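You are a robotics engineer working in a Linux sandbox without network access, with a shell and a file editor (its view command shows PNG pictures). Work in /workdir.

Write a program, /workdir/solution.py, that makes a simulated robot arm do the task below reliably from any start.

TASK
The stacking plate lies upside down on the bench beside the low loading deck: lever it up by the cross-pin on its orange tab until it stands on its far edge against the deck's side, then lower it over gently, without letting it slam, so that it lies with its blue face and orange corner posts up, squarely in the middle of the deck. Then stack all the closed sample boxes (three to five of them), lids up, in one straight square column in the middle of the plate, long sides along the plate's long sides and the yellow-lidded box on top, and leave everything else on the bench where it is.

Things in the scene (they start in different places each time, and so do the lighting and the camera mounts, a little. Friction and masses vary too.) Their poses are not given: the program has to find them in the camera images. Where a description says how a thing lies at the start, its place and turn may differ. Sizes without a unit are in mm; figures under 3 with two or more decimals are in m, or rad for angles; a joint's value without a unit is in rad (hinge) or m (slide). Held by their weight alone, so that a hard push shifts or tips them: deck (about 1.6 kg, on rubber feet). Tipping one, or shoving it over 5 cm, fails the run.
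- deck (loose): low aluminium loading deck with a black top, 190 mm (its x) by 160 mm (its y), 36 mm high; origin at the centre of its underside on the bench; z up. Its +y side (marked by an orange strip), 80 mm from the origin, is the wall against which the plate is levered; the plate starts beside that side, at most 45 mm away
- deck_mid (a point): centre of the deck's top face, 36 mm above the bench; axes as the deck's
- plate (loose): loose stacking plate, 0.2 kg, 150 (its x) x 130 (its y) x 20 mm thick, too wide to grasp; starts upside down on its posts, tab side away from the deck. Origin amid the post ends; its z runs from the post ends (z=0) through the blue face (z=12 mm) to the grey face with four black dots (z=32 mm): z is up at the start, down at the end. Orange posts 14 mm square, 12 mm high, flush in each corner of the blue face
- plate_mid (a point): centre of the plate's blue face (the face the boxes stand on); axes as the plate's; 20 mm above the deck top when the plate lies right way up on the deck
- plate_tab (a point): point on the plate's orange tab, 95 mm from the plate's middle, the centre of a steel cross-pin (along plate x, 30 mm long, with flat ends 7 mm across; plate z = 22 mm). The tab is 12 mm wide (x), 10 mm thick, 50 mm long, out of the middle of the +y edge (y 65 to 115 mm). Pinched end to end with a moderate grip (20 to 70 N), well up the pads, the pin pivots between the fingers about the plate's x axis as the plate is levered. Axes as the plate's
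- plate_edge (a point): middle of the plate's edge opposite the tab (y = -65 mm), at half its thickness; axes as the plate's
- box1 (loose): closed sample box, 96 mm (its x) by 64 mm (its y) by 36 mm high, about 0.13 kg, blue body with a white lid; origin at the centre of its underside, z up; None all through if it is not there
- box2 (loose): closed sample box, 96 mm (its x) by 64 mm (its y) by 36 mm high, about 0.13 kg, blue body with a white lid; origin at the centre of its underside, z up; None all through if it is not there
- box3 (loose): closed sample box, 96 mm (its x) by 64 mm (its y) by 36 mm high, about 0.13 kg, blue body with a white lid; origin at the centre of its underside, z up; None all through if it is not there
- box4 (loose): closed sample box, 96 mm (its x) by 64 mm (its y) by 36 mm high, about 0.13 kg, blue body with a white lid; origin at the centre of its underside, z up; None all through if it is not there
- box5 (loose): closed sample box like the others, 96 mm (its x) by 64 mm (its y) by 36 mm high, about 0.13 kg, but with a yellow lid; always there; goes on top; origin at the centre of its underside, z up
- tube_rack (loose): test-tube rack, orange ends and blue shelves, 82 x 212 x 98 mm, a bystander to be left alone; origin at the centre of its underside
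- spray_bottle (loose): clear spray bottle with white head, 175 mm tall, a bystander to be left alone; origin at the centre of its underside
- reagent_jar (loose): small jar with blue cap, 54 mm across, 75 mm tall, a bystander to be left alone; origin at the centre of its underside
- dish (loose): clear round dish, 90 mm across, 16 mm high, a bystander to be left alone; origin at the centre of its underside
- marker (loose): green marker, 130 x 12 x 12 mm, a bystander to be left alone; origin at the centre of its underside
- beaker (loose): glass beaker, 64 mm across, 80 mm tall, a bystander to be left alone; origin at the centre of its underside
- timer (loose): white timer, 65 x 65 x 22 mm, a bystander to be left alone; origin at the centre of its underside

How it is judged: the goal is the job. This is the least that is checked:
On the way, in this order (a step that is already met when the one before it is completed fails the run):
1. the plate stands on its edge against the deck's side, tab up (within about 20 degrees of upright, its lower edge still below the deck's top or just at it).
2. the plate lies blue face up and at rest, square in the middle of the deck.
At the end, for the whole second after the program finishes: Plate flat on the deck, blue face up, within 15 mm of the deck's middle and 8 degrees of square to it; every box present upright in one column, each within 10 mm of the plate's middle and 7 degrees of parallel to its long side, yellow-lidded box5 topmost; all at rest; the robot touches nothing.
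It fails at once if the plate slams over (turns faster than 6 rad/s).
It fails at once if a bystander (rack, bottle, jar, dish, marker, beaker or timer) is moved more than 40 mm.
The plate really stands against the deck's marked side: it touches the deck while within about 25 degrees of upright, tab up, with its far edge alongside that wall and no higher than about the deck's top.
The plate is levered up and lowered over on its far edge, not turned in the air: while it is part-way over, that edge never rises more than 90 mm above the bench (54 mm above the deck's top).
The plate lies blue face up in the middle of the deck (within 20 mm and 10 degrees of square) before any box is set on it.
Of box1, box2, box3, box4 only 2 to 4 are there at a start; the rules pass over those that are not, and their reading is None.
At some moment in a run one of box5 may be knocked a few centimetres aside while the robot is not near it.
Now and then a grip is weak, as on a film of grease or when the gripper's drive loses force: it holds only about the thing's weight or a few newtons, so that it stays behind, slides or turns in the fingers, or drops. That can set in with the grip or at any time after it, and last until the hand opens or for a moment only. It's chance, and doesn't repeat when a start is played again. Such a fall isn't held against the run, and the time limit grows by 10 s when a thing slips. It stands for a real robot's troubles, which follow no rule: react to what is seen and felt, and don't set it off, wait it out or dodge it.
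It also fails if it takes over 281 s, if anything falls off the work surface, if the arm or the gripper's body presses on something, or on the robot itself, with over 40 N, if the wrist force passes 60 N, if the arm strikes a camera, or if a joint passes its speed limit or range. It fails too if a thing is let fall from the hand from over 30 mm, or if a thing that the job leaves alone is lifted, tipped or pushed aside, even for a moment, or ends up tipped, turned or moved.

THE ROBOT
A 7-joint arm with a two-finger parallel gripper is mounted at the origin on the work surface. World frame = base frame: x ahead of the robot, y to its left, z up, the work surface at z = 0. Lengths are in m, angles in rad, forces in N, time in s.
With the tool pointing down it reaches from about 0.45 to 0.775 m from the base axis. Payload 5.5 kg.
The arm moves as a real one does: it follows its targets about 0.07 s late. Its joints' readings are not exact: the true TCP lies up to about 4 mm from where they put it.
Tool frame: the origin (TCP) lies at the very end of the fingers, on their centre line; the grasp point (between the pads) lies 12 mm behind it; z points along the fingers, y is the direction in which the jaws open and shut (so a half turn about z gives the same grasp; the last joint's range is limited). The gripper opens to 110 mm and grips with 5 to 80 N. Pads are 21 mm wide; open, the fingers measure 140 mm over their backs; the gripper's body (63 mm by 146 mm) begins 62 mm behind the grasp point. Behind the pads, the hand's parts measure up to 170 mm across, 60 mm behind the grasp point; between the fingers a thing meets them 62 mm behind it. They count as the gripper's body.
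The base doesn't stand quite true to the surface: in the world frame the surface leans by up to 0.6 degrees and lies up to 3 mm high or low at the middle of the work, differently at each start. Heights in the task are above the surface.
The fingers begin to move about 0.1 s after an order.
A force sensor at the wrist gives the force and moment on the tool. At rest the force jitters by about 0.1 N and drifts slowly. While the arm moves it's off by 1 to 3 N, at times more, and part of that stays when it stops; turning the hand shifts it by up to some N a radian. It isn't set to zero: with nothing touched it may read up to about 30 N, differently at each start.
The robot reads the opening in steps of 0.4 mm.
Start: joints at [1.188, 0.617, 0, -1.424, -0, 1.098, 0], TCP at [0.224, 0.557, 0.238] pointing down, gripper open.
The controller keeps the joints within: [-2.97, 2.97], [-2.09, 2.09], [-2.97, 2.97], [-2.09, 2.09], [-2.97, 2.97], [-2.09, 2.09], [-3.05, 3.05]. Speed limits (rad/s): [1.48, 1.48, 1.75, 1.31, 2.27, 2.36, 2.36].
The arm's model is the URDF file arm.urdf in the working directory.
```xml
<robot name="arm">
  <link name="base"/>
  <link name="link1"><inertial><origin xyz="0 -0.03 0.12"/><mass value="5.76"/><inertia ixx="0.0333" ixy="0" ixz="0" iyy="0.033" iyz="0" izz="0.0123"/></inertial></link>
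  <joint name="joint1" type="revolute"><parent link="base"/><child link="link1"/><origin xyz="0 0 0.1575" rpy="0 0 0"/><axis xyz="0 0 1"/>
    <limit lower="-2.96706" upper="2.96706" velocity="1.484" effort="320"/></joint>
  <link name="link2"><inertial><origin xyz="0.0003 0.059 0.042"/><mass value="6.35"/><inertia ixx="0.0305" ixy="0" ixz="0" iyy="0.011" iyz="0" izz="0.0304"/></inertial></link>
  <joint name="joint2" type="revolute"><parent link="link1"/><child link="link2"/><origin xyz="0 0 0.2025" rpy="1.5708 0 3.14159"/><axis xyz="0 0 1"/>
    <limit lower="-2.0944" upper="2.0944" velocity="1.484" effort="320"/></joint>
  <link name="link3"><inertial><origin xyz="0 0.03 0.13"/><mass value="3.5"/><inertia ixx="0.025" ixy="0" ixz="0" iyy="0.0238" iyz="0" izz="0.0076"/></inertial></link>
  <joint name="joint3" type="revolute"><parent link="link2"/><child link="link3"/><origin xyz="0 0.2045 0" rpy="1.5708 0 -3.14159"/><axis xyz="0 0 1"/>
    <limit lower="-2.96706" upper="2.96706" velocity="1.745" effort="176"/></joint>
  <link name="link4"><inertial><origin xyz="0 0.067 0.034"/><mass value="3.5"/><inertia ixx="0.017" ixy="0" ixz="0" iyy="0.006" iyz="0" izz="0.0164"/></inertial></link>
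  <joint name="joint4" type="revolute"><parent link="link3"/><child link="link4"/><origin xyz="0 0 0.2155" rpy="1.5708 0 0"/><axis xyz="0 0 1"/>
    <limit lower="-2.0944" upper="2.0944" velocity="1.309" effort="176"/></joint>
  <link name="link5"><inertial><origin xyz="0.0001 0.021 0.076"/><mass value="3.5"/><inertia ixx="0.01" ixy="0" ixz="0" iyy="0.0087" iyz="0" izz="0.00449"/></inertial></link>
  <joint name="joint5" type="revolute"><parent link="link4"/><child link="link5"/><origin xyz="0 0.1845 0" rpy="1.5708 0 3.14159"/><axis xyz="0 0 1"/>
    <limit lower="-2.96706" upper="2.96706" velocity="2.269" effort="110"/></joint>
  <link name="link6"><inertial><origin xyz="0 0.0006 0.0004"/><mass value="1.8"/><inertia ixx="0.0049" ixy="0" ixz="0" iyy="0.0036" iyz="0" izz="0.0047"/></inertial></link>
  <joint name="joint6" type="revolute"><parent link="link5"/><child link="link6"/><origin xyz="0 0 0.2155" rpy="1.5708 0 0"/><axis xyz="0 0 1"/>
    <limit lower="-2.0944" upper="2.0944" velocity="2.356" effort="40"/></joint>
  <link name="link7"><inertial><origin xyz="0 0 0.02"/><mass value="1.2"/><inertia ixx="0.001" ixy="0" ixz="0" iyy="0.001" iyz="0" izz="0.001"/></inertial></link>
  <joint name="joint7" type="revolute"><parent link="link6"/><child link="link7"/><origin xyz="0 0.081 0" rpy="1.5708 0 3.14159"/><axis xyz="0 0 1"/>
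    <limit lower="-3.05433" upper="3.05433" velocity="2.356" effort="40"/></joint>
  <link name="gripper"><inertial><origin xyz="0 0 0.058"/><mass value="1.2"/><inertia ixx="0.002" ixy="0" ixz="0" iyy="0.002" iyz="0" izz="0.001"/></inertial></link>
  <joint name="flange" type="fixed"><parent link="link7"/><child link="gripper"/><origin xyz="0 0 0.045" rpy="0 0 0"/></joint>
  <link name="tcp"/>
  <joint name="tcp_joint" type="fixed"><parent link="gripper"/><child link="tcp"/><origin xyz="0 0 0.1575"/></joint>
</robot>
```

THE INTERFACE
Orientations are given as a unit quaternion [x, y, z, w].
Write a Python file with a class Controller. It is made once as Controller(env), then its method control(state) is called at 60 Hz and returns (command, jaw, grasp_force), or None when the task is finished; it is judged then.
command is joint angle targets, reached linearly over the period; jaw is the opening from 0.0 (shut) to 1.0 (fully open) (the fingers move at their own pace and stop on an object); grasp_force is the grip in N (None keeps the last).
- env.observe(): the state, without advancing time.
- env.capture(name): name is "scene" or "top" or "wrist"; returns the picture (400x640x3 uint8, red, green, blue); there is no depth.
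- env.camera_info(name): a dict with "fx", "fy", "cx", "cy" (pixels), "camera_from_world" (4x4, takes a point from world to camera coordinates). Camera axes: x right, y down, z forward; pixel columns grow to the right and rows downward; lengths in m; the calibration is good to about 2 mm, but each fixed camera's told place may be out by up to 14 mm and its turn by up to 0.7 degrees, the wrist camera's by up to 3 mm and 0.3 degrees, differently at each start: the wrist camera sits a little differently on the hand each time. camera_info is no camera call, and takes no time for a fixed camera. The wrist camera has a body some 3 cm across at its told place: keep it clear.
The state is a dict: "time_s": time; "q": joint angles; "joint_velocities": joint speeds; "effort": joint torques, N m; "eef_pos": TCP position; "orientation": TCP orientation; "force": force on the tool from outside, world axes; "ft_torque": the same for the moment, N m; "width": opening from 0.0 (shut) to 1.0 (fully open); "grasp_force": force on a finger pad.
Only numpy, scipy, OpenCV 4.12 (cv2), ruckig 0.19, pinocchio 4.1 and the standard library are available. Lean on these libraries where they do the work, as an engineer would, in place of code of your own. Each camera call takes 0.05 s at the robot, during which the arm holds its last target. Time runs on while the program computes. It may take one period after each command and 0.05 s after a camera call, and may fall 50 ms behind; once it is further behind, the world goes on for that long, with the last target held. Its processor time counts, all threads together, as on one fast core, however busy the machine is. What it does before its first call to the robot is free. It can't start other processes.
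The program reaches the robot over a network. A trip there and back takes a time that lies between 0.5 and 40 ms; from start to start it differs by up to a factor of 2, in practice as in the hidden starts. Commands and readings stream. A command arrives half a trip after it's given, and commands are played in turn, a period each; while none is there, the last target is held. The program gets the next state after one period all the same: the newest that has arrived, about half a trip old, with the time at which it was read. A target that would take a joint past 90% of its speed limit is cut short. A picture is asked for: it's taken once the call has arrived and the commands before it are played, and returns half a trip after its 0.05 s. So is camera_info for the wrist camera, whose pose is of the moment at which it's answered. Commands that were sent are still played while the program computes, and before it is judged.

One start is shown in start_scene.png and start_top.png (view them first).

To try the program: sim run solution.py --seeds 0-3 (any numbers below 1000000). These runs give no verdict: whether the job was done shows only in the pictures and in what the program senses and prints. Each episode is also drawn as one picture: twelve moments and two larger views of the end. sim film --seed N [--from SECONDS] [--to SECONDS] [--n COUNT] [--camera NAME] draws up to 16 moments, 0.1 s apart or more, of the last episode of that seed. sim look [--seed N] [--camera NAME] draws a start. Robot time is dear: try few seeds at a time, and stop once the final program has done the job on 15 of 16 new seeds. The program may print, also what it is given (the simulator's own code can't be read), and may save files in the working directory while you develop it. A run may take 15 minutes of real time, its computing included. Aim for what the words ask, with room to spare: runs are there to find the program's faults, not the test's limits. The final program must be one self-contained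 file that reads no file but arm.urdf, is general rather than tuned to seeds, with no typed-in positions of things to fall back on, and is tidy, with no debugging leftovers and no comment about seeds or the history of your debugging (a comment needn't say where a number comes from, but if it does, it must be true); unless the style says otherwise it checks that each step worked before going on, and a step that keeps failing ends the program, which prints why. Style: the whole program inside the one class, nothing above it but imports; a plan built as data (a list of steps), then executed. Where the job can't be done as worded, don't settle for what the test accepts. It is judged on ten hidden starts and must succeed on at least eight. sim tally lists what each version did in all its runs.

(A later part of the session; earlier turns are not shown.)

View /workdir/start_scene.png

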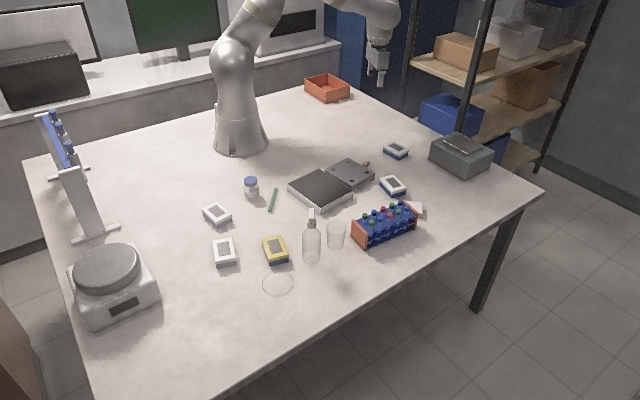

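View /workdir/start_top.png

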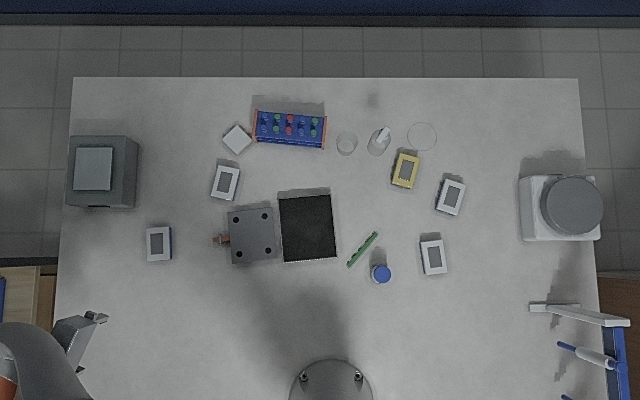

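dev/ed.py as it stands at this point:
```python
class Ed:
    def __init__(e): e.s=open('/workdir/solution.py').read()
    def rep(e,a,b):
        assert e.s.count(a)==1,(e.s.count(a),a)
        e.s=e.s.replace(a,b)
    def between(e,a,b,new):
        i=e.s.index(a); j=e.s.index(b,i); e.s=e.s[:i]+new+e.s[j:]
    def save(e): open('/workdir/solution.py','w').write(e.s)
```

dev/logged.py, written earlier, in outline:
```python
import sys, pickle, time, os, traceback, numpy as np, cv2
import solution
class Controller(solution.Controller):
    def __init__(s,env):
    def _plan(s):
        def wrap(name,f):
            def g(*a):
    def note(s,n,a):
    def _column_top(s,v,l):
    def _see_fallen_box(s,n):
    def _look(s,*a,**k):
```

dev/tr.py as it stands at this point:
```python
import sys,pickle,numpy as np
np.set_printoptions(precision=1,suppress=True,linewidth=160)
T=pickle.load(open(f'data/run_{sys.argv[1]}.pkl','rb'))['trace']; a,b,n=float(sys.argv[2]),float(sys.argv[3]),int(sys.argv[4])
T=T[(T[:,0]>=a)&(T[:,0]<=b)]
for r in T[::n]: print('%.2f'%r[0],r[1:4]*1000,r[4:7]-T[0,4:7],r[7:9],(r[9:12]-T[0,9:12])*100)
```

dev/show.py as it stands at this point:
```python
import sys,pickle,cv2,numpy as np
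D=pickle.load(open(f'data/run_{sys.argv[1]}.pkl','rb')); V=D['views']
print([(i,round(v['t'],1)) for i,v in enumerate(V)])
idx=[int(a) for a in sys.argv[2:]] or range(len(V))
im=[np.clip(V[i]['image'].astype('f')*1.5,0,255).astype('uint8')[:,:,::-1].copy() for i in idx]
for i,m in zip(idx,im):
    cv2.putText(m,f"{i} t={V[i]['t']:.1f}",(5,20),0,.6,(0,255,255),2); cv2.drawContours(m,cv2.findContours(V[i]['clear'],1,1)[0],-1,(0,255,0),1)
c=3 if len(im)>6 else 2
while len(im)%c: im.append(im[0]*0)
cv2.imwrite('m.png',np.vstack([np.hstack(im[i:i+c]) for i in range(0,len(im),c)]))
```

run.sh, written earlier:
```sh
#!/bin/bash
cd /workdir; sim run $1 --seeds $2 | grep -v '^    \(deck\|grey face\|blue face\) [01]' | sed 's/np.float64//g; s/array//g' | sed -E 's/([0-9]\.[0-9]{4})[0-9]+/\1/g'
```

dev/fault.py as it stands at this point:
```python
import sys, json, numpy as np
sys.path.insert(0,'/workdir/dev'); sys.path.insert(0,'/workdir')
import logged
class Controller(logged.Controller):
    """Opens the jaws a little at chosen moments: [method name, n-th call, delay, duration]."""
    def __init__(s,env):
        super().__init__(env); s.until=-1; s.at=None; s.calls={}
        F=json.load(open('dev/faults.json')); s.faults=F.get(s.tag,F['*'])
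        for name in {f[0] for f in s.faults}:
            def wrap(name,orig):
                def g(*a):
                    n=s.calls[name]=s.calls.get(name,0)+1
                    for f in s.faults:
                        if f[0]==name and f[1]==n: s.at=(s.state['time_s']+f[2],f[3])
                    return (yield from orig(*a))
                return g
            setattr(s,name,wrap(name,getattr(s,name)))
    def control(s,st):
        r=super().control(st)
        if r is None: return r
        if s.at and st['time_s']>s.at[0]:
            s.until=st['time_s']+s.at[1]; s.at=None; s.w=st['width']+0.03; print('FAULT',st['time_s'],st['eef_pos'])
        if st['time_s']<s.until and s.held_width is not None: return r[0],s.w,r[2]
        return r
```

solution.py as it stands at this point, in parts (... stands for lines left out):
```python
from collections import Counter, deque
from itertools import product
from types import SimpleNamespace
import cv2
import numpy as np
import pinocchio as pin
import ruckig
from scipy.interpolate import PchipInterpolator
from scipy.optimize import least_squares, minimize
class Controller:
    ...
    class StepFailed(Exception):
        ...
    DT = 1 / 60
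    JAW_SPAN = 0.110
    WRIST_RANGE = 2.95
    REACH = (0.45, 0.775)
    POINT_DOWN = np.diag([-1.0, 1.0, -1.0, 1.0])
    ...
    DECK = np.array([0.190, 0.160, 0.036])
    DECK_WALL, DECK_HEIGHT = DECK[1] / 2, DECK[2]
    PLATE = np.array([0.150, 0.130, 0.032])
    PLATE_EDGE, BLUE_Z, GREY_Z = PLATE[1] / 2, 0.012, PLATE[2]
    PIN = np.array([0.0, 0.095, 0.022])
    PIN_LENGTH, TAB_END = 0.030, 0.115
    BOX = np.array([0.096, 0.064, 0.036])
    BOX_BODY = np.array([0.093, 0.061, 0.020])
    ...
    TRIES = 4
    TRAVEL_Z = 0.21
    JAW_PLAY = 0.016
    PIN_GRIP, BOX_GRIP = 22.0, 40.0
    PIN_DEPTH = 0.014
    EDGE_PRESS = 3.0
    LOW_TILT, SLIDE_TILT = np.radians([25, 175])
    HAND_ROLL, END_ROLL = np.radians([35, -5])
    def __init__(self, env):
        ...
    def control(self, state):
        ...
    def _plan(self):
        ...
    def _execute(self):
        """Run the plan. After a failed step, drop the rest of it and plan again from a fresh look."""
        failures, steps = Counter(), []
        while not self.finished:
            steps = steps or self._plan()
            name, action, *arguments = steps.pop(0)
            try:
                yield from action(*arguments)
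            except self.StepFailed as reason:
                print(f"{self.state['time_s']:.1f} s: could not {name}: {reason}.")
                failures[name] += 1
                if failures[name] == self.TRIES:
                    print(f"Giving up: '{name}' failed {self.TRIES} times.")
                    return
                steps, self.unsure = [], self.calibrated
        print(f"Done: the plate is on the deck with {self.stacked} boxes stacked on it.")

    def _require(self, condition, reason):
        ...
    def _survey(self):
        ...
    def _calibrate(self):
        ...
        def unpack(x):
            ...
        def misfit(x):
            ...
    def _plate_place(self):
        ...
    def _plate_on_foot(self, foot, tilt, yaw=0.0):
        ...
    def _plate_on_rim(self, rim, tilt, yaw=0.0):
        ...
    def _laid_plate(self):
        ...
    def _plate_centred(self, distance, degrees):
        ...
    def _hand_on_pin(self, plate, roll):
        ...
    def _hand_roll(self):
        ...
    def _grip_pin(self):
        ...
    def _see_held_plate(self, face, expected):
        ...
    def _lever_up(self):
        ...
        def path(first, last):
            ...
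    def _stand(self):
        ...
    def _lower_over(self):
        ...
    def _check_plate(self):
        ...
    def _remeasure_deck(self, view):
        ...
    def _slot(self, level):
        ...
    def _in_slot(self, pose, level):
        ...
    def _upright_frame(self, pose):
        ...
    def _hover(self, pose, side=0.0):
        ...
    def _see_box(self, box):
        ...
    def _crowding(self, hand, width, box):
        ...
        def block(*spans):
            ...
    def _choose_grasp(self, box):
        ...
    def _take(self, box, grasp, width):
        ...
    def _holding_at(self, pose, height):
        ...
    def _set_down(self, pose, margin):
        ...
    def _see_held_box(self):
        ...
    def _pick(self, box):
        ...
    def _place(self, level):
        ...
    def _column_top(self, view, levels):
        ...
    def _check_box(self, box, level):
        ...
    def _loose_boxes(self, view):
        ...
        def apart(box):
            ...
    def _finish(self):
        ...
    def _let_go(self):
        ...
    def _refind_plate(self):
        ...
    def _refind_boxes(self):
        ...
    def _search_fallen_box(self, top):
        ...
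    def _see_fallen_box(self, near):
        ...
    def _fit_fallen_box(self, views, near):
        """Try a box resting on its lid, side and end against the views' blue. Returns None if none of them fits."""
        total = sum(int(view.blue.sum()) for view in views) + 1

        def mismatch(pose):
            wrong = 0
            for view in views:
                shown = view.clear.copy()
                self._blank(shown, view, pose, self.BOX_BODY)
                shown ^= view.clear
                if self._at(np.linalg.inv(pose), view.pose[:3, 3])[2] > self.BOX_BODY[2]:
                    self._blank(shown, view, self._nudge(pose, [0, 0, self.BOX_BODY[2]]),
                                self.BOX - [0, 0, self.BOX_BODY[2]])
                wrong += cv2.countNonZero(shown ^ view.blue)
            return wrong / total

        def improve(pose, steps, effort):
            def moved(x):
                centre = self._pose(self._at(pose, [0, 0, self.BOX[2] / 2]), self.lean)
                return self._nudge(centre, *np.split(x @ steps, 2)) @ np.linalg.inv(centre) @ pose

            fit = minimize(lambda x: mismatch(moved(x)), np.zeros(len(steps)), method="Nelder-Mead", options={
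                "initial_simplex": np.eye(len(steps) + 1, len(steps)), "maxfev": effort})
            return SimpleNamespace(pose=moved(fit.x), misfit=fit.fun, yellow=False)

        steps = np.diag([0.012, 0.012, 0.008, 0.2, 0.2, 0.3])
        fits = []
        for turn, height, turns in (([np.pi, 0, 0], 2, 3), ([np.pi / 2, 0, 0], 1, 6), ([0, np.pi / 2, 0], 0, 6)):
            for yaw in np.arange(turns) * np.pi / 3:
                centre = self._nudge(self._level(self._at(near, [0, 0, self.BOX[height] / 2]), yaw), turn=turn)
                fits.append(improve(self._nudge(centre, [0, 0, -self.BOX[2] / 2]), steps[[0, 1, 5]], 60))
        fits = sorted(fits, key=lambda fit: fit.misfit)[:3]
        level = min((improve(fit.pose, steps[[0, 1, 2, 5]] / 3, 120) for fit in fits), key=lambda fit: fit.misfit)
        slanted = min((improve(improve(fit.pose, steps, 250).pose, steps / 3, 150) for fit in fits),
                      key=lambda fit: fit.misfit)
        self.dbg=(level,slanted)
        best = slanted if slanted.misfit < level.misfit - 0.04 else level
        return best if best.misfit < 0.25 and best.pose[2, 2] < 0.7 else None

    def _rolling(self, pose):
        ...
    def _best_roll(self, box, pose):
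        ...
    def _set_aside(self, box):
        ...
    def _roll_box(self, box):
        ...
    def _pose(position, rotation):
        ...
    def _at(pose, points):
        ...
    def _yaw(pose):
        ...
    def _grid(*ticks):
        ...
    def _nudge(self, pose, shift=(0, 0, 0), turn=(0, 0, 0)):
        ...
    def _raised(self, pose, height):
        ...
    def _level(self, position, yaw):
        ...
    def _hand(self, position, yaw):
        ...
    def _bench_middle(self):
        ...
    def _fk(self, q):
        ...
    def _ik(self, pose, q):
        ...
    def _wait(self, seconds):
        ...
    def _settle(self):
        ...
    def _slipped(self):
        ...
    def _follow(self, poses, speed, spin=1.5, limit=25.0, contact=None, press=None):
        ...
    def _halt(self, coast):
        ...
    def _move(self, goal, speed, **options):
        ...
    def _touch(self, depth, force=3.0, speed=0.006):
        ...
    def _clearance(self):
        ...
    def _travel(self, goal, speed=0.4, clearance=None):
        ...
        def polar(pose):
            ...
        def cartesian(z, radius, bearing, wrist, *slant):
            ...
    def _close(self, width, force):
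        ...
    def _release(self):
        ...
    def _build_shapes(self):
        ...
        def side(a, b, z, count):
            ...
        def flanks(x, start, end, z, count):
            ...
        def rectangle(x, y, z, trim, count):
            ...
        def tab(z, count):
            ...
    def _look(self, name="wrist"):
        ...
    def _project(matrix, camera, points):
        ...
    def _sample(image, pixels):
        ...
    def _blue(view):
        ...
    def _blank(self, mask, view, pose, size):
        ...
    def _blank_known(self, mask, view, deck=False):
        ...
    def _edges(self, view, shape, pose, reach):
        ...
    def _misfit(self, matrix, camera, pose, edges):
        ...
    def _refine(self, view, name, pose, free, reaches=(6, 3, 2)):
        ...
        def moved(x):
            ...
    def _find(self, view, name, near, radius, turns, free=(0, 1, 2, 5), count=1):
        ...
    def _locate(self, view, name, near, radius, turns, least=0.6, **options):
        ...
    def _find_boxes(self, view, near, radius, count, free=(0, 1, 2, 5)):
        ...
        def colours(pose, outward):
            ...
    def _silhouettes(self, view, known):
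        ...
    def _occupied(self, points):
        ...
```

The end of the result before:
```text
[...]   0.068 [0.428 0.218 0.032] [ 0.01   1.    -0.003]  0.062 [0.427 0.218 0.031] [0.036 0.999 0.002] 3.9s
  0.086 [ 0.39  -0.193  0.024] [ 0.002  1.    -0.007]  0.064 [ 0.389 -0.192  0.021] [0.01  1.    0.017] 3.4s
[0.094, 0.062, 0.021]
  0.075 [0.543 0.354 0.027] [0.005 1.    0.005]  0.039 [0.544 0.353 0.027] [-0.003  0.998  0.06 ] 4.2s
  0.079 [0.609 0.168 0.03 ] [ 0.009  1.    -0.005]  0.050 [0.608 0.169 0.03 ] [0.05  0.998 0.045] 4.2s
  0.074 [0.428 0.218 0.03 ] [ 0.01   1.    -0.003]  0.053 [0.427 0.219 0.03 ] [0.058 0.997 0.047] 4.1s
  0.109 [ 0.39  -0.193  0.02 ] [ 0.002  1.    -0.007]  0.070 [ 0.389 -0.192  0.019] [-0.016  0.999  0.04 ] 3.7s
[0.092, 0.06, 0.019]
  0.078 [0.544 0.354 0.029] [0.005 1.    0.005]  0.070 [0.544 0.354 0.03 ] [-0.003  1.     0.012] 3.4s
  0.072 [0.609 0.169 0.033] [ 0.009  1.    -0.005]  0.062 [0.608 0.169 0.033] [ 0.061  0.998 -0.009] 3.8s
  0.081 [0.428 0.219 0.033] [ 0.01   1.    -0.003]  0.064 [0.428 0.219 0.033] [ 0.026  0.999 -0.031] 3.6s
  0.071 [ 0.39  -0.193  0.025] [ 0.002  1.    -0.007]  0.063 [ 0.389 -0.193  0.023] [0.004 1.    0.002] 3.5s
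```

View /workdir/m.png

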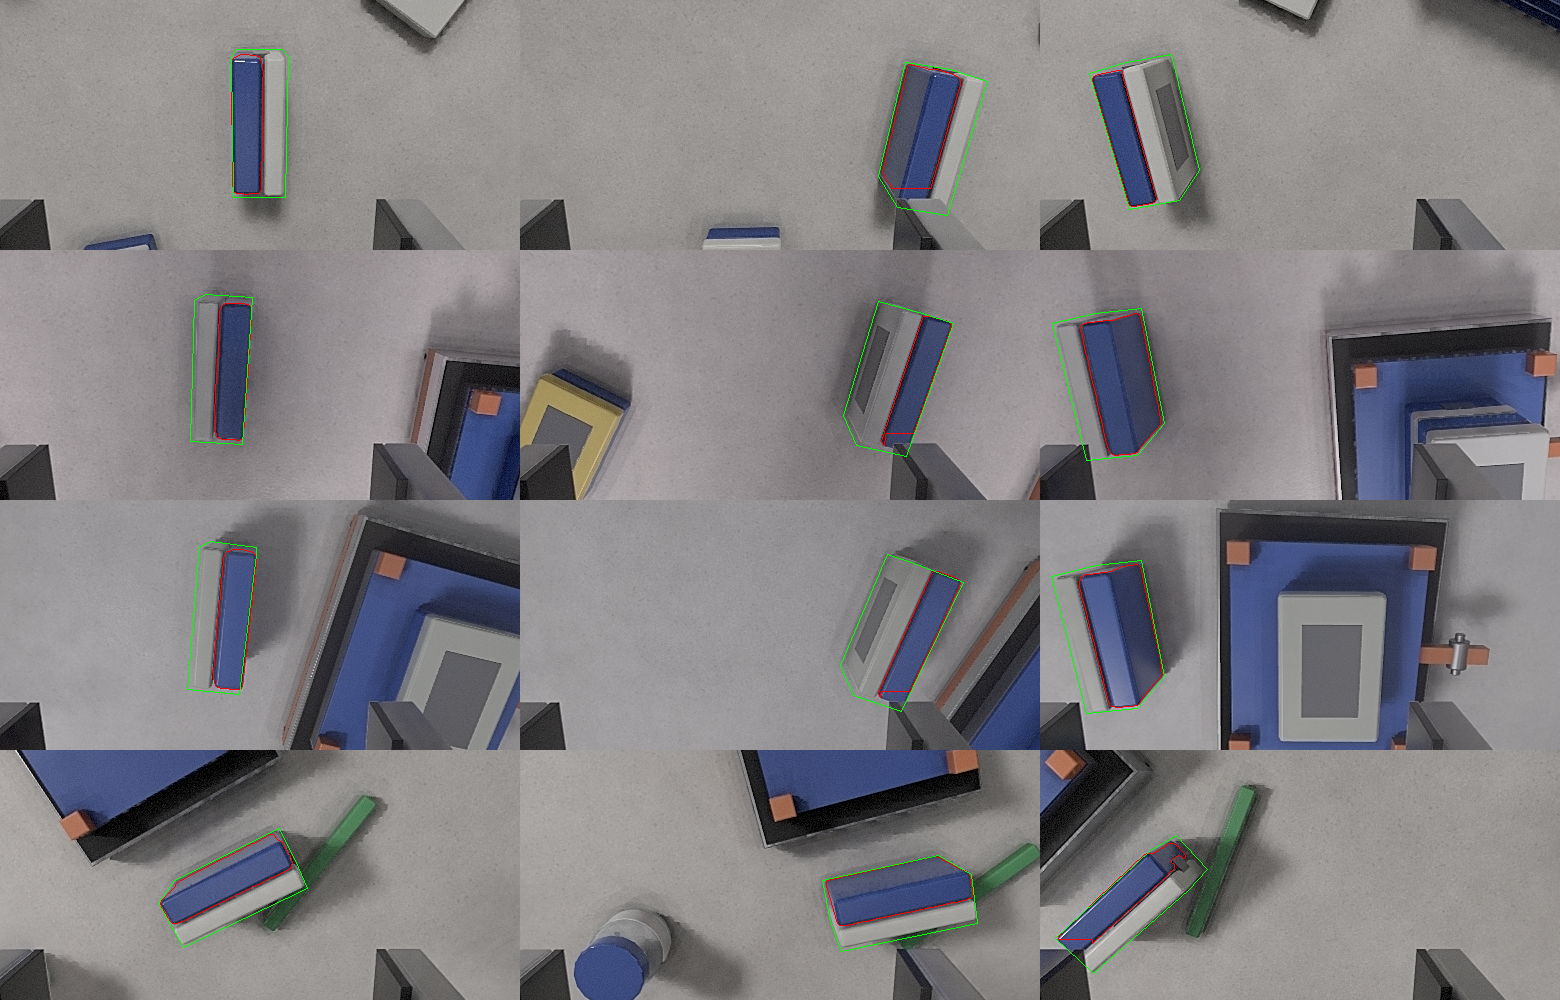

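```bash
cd /workdir; cat > dev/edit6.py <<'EOF'
from ed import Ed
e=Ed()
e.rep("        self.dbg=(level,slanted)\n","")
e.rep("        failures, steps = Counter(), []\n","        runs, failures, steps = Counter(), Counter(), []\n")
e.between("            try:\n                yield from action","        print(f\"Done",'''            if failures[name] == self.TRIES or runs[name] == 3 * self.TRIES:
                print(f"Giving up: '{name}' has been tried {runs[name]} times without lasting success.")
                return
            runs[name] += 1
            try:
                yield from action(*arguments)
            except self.StepFailed as reason:
                print(f"{self.state['time_s']:.1f} s: could not {name}: {reason}.")
                failures[name] += 1
                steps, self.unsure = [], self.calibrated
''')
e.save()
EOF
(cd dev; python edit6.py); cat > dev/upset.py <<'EOF'
import sys, numpy as np, pinocchio as pin
sys.path.insert(0,'/workdir/dev'); sys.path.insert(0,'/workdir')
import logged
class Controller(logged.Controller):
    done=False
    def _check_box(s,box,level):
        yield from super()._check_box(box,level)
        if s.done: return
        s.done=True; b=[b for b in s.boxes if not b.yellow][0]
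        yield from s._see_box(b); yield from s._set_aside(b)
        if s.box_count==3:
            b.pose=s._nudge(b.pose,[0,0,.036],[np.pi,0,0]); print('UPSET upside down')
            yield from s._roll_box(b); yield from s._roll_box(b)
        else:
            print('UPSET on end'); B=s.BOX; s.BOX=B[[1,0,2]]; b.pose=s._nudge(b.pose,turn=[0,0,np.pi/2])
            yield from s._roll_box(b); s.BOX=B
        raise s.StepFailed('upset')
EOF
dev/run.sh dev/upset.py 100,101 > o1.txt; dev/run.sh dev/logged.py 128,131 > o2.txt; cat o1.txt o2.txt
```

```text
seed 100: ran (189.3 s, 3.98 s of it while the program computed)
  peaks (forces smoothed over 0.04 s; joint_speed as a share of its limit): {'wrist_N': 13.25, 'joint_speed': 0.65}
  printed:
    tag 4966
    0.0-0.1 survey the bench 
    0.1-8.3 calibrate the cameras 
    8.3-15.3 grip the pin 
    15.3-23.0 lever the plate up tilt 89.8 yaw 0.2 rim [ 0.0217  0.0808 -0.0012] mid [0.0216 0.101  0.0637] pin [ 0.0009  0.     -0.0134]
    23.0-25.4 stand the plate against the deck tilt 94.0 yaw 0.0 rim [ 0.022   0.0831 -0.0014] mid [0.0218 0.0985 0.0648] pin [ 0.0009  0.     -0.0132]
    25.4-34.3 lower the plate over tilt 94.0 yaw 0.0 rim [ 0.022   0.0831 -0.0014] mid [0.0218 0.0985 0.0648] pin [ 0.0009  0.     -0.0132]
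    34.3-36.9 check the plate tilt 180.0 yaw -0.9 rim [0.003  0.0655 0.036 ] mid [0.002  0.0005 0.056 ] pin [ 0.0009  0.     -0.0132]
    36.9-42.6 pick box 1 (([-0.0006,  0.0002,  0.0114]), ([ 0.0026,  0.    , -1.    ]))
    42.6-48.8 place box 1 (([-0.0002,  0.0002,  0.0111]), ([-0.0083,  0.    , -1.    ]))
       top 1 [ 0.0002 -0.0003 -0.0008] 0.1
    UPSET upside down
    95.9 s: could not check box 1: upset.
    95.9-97.7 let go 
       top 1 [-0.0002 -0.0003 -0.0024] 0.0
       fallen [ 0.3137 -0.3913 -0.0001] ((0.0245), ([-0.0075, -0.0054, -1.    ]))
    97.7-110.2 find the boxes (([ 0.3114, -0.3912,  0.0361]), ([-0.0075, -0.0054, -1.    ]), 1, 1)
    110.2-121.1 set the stray box aside (([ 0.3111, -0.3915,  0.0389]), ([-0.0075, -0.0054, -1.    ]), 1, 1)
    121.1-136.1 roll the stray box over (([ 0.297 , -0.4027,  0.035 ]), ([ 0.7833,  0.6216, -0.0092]), 1, 1)
    136.1-150.7 roll the stray box over (([ 0.3108, -0.3916,  0.0029]), ([0.0075, 0.0054, 1.    ]), 1, 1)
       top 1 [-0.0002 -0.0004 -0.0022] 0.0
    150.7-157.0 find the boxes 
    157.0-165.0 pick box 2 (([0.0002, 0.0003, 0.0108]), ([-0.0031, -0.    , -1.    ]))
    165.0-171.3 place box 2 (([0.0003, 0.0003, 0.0109]), ([-0.0035, -0.    , -1.    ]))
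       top 2 [ 0.0001 -0.0004 -0.0012] 0.0
    171.3-172.3 check box 2 
    172.3-178.0 pick box 3 (([0.0003, 0.0001, 0.0119]), ([-0.0187,  0.    , -0.9998]))
    178.0-183.2 place box 3 (([0.    , 0.0001, 0.0121]), ([-0.0123,  0.    , -0.9999]))
       top 3 [ 0.0004 -0.0003  0.0006] -0.0
    183.2-184.3 check box 3 
    184.3-187.3 check the finished job 
    Done: the plate is on the deck with 3 boxes stacked on it.
seed 101: ran (130.96 s, 5.38 s of it while the program computed)
  peaks (forces smoothed over 0.04 s; joint_speed as a share of its limit): {'wrist_N': 15.34, 'joint_speed': 0.64}
  printed:
    tag 9240
    0.0-0.1 survey the bench 
    0.1-8.6 calibrate the cameras 
    8.6-15.3 grip the pin 
    15.3-23.0 lever the plate up tilt 89.7 yaw 0.5 rim [-0.0052  0.0811 -0.0016] mid [-0.0057  0.1014  0.0633] pin [ 0.0006 -0.0001 -0.0132]
    23.0-25.5 stand the plate against the deck tilt 94.0 yaw 0.3 rim [-0.0042  0.0832 -0.0019] mid [-0.0047  0.0986  0.0643] pin [ 0.0007 -0.0001 -0.013 ]
    25.5-34.5 lower the plate over tilt 94.0 yaw 0.3 rim [-0.0042  0.0832 -0.0019] mid [-0.0047  0.0986  0.0643] pin [ 0.0007 -0.0001 -0.013 ]
    34.5-37.2 check the plate tilt 180.0 yaw 0.1 rim [0.0008 0.0661 0.036 ] mid [0.0009 0.0011 0.056 ] pin [ 0.0007 -0.0001 -0.013 ]
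    37.2-43.9 pick box 1 (([-0.0004,  0.0001,  0.0112]), ([ 0.01  , -0.    , -0.9999]))
    43.9-51.2 place box 1 (([-0.0004,  0.0001,  0.0111]), ([ 0.0105, -0.    , -0.9999]))
       top 1 [-0.0002 -0.0003 -0.0013] 0.1
    UPSET on end
    67.2 s: could not check box 1: [0.531 0.225 0.21 ] is out of reach.
    67.2-67.5 let go 
       top 1 [-0.0004 -0.0002 -0.0017] -0.0
    67.5-72.9 find the boxes 
    79.5 s: could not pick box 2: the fingers did not close on it.
    79.5-81.6 let go 
       top 1 [-0.0006 -0.0002 -0.0019] -0.0
    81.6-87.0 find the boxes 
    93.5 s: could not pick box 2: the fingers did not close on it.
    93.5-95.6 let go 
       top 1 [-0.0004 -0.0002 -0.0016] -0.0
    95.6-101.0 find the boxes 
    107.4 s: could not pick box 2: the fingers did not close on it.
    107.4-109.6 let go 
       top 1 [-0.0006 -0.0002 -0.0019] -0.1
    109.6-115.0 find the boxes 
    121.4 s: could not pick box 2: the fingers did not close on it.
    121.4-123.5 let go 
       top 1 [-0.0004 -0.0002 -0.0016] -0.0
    123.5-128.9 find the boxes 
    Giving up: 'pick box 2' has been tried 4 times without lasting success.
seed 100 drawn, picture: /workdir/pics/film_15_100.png
seed 101 drawn, picture: /workdir/pics/film_15_101.png
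2 run
seed 128: ran (82.6 s, 1.66 s of it while the program computed)
  peaks (forces smoothed over 0.04 s; joint_speed as a share of its limit): {'wrist_N': 11.87, 'joint_speed': 0.63}
  printed:
    tag 9924
    0.0-0.1 survey the bench 
    0.1-8.2 calibrate the cameras 
    8.2-15.3 grip the pin 
    15.3-23.0 lever the plate up tilt 90.1 yaw 0.1 rim [ 0.0096  0.0815 -0.0015] mid [0.0094 0.1013 0.0635] pin [ 0.0006 -0.0005 -0.0136]
    23.0-25.3 stand the plate against the deck tilt 94.1 yaw 0.1 rim [ 0.0103  0.0835 -0.0019] mid [0.01   0.0988 0.0644] pin [ 0.0007 -0.0005 -0.0132]
    25.3-34.3 lower the plate over tilt 94.1 yaw 0.1 rim [ 0.0103  0.0835 -0.0019] mid [0.01   0.0988 0.0644] pin [ 0.0007 -0.0005 -0.0132]
    34.3-37.0 check the plate tilt 180.0 yaw -0.7 rim [0.0017 0.0658 0.036 ] mid [0.001  0.0008 0.056 ] pin [ 0.0007 -0.0005 -0.0132]
    37.0-42.6 pick box 1 (([ 0.0002, -0.0004,  0.0112]), ([-0.0096,  0.    , -1.    ]))
    42.6-48.8 place box 1 (([ 0.0002, -0.0004,  0.0112]), ([-0.0094,  0.    , -1.    ]))
       top 1 [ 0.0001  0.     -0.0013] -0.0
    48.8-49.9 check box 1 
    49.9-56.5 pick box 2 (([ 0.0009, -0.0004,  0.0108]), ([-0.0105,  0.    , -0.9999]))
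    56.5-63.0 place box 2 (([ 0.0011, -0.0004,  0.0135]), ([-0.0185,  0.    , -0.9998]))
       top 2 [ 0.0005  0.     -0.0016] -0.2
    63.0-64.1 check box 2 
    64.1-70.5 pick box 3 (([ 0.0001, -0.0005,  0.0128]), ([-0.0091,  0.    , -1.    ]))
    70.5-76.6 place box 3 (([ 0.0001, -0.0005,  0.0128]), ([-0.0082,  0.    , -1.    ]))
       top 3 [ 0.     -0.      0.0001] -0.1
    76.6-77.7 check box 3 
    77.7-80.7 check the finished job 
    Done: the plate is on the deck with 3 boxes stacked on it.
seed 131: ran (151.89 s, 5.13 s of it while the program computed)
  peaks (forces smoothed over 0.04 s; joint_speed as a share of its limit): {'wrist_N': 37.61, 'joint_speed': 0.65}
  printed:
    tag 1732
    0.0-0.1 survey the bench 
    0.1-8.5 calibrate the cameras 
    8.5-14.9 grip the pin 
    14.9-22.5 lever the plate up tilt 89.9 yaw 0.4 rim [ 0.0044  0.0811 -0.0014] mid [0.0039 0.1012 0.0636] pin [ 0.0011 -0.0003 -0.0135]
    22.5-24.9 stand the plate against the deck tilt 94.0 yaw 0.2 rim [ 0.0054  0.0832 -0.0015] mid [0.0049 0.0986 0.0647] pin [ 0.0012 -0.0003 -0.0133]
    24.9-33.8 lower the plate over tilt 94.0 yaw 0.2 rim [ 0.0054  0.0832 -0.0015] mid [0.0049 0.0986 0.0647] pin [ 0.0012 -0.0003 -0.0133]
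    33.8-36.5 check the plate tilt 180.0 yaw -0.6 rim [0.0023 0.0652 0.036 ] mid [0.0016 0.0002 0.056 ] pin [ 0.0012 -0.0003 -0.0133]
    42.3 s: could not pick box 1: the hand met an unexpected force.
    42.3-44.4 let go 
    44.4-50.8 find the boxes 
    50.8-59.9 pick box 1 (([-0.0007, -0.0002,  0.0117]), ([ 0.0043,  0.    , -1.    ]))
    59.9-65.9 place box 1 (([-0.0007, -0.0003,  0.0118]), ([ 0.0053, -0.    , -1.    ]))
       top 1 [-0.0001 -0.     -0.0007] 0.1
    65.9-66.9 check box 1 
    66.9-73.3 pick box 2 (([-0.0003, -0.0002,  0.0106]), ([ 0.0025, -0.    , -1.    ]))
    73.3-79.2 place box 2 (([-0.0003, -0.0002,  0.0108]), ([ 0.0019, -0.    , -1.    ]))
       top 2 [ 0.0002 -0.0001 -0.001 ] 0.1
    79.2-80.1 check box 2 
    86.3 s: could not pick box 3: the hand met an unexpected force.
    86.3-88.4 let go 
       top 2 [ 0.0001 -0.0001 -0.0013] 0.1
    88.4-95.4 find the boxes 
    104.4 s: could not pick box 3: the hand met an unexpected force.
    104.4-106.5 let go 
       top 2 [-0.      0.0001 -0.0024] 0.1
    106.5-113.5 find the boxes 
    122.7 s: could not pick box 3: the hand met an unexpected force.
    122.7-124.8 let go 
       top 2 [ 0.      0.0001 -0.0019] 0.2
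    124.8-131.8 find the boxes 
    140.8 s: could not pick box 3: the hand met an unexpected force.
    140.8-142.9 let go 
       top 2 [-0.      0.0001 -0.0023] 0.0
    142.9-149.9 find the boxes 
    Giving up: 'pick box 3' has been tried 4 times without lasting success.
seed 128 drawn, picture: /workdir/pics/film_17_128.png
seed 131 drawn, picture: /workdir/pics/film_17_131.png
2 run
```

```bash
cd /workdir; python dev/tr.py 1732 41 42.6 4;  python dev/tr.py 1732 85 86.6 4; sim film --seed 131 --from 40 --to 44.5 --n 8 --camera scene; python dev/show.py 1732 0 9 10 12 13 22 
```

View /workdir/m.png

View /workdir/pics/film_17_131.png

```text
41.00 [ 456.6 -506.   109.7] [0. 0. 0.] [80.1  0. ] [0. 0. 0.]
41.07 [ 456.5 -505.9   88.3] [-2.9  1.5 -2.2] [80.1  0. ] [-0.5  0.3 -0.4]
41.13 [ 456.4 -505.8   71.1] [-2.7  1.3 -2.4] [80.1  0. ] [-0.6 -0.3  0. ]
41.20 [ 456.3 -505.7   59.1] [-2.4  0.2 -1. ] [80.1  0. ] [-0.9 -0.4 -0.3]
41.27 [ 456.3 -505.7   52.3] [-3.1  1.  -2.9] [80.1  0. ] [-0.5 -0.1  0.5]
41.33 [ 456.4 -505.7   49.8] [-2.   0.8 -0.5] [80.1  0. ] [-0.6 -0.2 -0.6]
41.40 [ 456.5 -505.8   49.4] [-2.1  0.9  0.3] [80.1  0. ] [-0.3 -0.8  0. ]
41.47 [ 456.5 -505.9   49.4] [-2.2  0.9  0.6] [80.1  0. ] [-0.9 -1.  -1. ]
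41.53 [ 456.6 -506.    48.9] [-2.1  0.9  0.8] [80.1  0. ] [-0.5 -0.1 -0.2]
41.60 [ 456.6 -506.    47.8] [-2.   0.9  1.1] [80.1  0. ] [-0.5 -0.6 -0.4]
41.67 [ 456.6 -506.    45.8] [-1.7  0.5  1.3] [80.1  0. ] [-0.   0.6 -0.4]
41.73 [ 456.6 -506.    43.1] [-2.1  0.3  0.9] [80.1  0. ] [-0.4 -0.6 -0.1]
41.80 [ 456.6 -506.1   39.6] [-3.   0.5  1.6] [80.1  0. ] [ 0.   0.5 -0.2]
41.87 [ 456.5 -506.1   35.7] [-2.9  0.7  1.3] [80.1  0. ] [-0.6  0.3 -0.4]
41.93 [ 456.5 -506.1   31.7] [-1.8  1.1  1.4] [80.1  0. ] [-0.2 -0.1 -0.9]
42.00 [ 456.5 -506.1   27.7] [-1.8  0.2 -0.6] [80.1  0. ] [-0.5 -0.4  0.5]
42.07 [ 456.5 -506.1   23.7] [-2.3  0.7  0.6] [80.1  0. ] [-0.6 -0.4 -0.4]
42.13 [ 456.4 -506.1   19.8] [-2.   0.6  0.4] [80.1  0. ] [-0.   0.2  0.2]
42.20 [ 456.4 -506.1   16.3] [-2.1  0.7  0.5] [80.1  0. ] [-0.6 -0.7  0.1]
42.27 [ 456.5 -506.3   13.7] [-7.5  9.8 44.4] [80.1  0.1] [-189.2   75.5  -44.4]
42.33 [ 456.6 -506.5   14.1] [-2.6  1.9  6.9] [80.1  1.5] [-28.8   8.5  -0.2]
42.40 [ 456.5 -506.3   14.3] [-2.2  0.7  2.6] [80.1  0. ] [-17.9  -2.    2.1]
42.47 [ 456.5 -506.3   14.2] [-1.9  0.5  3.2] [80.1  0. ] [-22.4  -4.3   2.4]
42.53 [ 456.5 -506.3   14.2] [-1.9  0.5  3.1] [80.1  0. ] [-24.1  -4.3   2.7]
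42.60 [ 456.5 -506.3   14.2] [-1.8  0.5  3.3] [80.1  0. ] [-24.9  -4.4   3. ]
85.00 [ 456.7 -506.1  104.1] [0. 0. 0.] [80.1  0. ] [0. 0. 0.]
85.07 [ 456.5 -505.9   83.5] [-0.1 -0.7 -0.4] [80.1  0. ] [ 0.3  0.2 -0.7]
85.13 [ 456.4 -505.8   67.5] [ 1.2 -0.4 -0.5] [80.1  0. ] [ 0.  -0.1 -0.8]
85.20 [ 456.4 -505.7   56.9] [ 0.3  0.6 -1. ] [80.1  0. ] [-0.8 -0.9 -0.2]
85.27 [ 456.3 -505.7   51.3] [-0.6  0.4  0.3] [80.1  0. ] [-0.   0.   0.1]
85.33 [ 456.4 -505.8   49.5] [-1.6  1.   1.4] [80.1  0. ] [-0.2  0.3 -0.4]
85.40 [ 456.5 -505.9   49.3] [-1.4  1.2  2.1] [80.1  0. ] [-0.  -0.4 -0.2]
85.47 [ 456.6 -506.    49.2] [-1.4  1.1  2.5] [80.1  0. ] [ 0.5 -0.  -0.1]
85.53 [ 456.6 -506.    48.6] [-1.8  0.9  2.4] [80.1  0. ] [-0.5  0.6 -0.6]
85.60 [ 456.6 -506.    47.2] [-1.4  1.8  2.4] [80.1  0. ] [-0.  -0.2  0. ]
85.67 [ 456.6 -506.1   45.1] [-1.7  1.   2.9] [80.1  0. ] [-0.2 -0.1  0.1]
85.73 [ 456.6 -506.1   42.1] [-2.   1.2  2.6] [80.1  0. ] [-0.1  0.5  0.1]
85.80 [ 456.6 -506.1   38.5] [-2.3  1.3  2.5] [80.1  0. ] [ 0.2  0.2 -0.2]
85.87 [ 456.5 -506.1   34.6] [-1.6  0.3  2. ] [80.1  0. ] [-0.6 -0.3  0.7]
85.93 [ 456.5 -506.1   30.6] [-1.6  0.8  2.5] [80.1  0. ] [ 0.3  0.2 -0.6]
86.00 [ 456.5 -506.1   26.6] [-0.8  1.1  2.2] [80.1  0. ] [-0.4 -0.  -0.2]
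86.07 [ 456.5 -506.2   22.6] [-0.8  1.4  1.7] [80.1  0. ] [-0.9 -0.2  0.1]
86.13 [ 456.5 -506.2   18.8] [-1.5  0.9  1.7] [80.1  0. ] [-0.1 -0.3  0. ]
86.20 [ 456.4 -506.2   15.4] [-1.6  0.5  1.6] [80.1  0. ] [-0.4 -0.3 -0.7]
86.27 [ 456.7 -506.6   13.7] [-14.   19.9  50.2] [80.1 11.5] [-86.9 182.8 -82.4]
86.33 [ 456.6 -506.5   14.1] [-1.8  1.6  7.4] [80.1  1. ] [-28.    7.   -0.7]
86.40 [ 456.6 -506.4   14.2] [-0.9  0.5  5.3] [80.1  0.1] [-31.   -4.7   3.4]
86.47 [ 456.6 -506.4   14.2] [-0.9  0.4  5.8] [80.1  0.1] [-33.9  -5.3   3.5]
86.53 [ 456.6 -506.4   14.2] [-1.   0.6  5.7] [80.1  0.1] [-34.1  -5.5   3.9]
86.60 [ 456.6 -506.4   14.2] [-0.8  0.5  5.8] [80.1  0.1] [-34.1  -5.    3.5]
picture: /workdir/pics/part_3_131.png
[(0, 0.0), (1, 0.1), (2, 3.9), (3, 5.6), (4, 7.3), (5, 8.5), (6, 18.1), (7, 22.5), (8, 24.9), (9, 36.5), (10, 38.3), (11, 47.5), (12, 50.8), (13, 55.2), (14, 59.9), (15, 63.4), (16, 66.9), (17, 68.8), (18, 73.3), (19, 76.6), (20, 80.1), (21, 82.3), (22, 91.9), (23, 95.4), (24, 100.4), (25, 110.0), (26, 113.5), (27, 118.6), (28, 128.3), (29, 131.8), (30, 136.8), (31, 146.4), (32, 149.9)]
```

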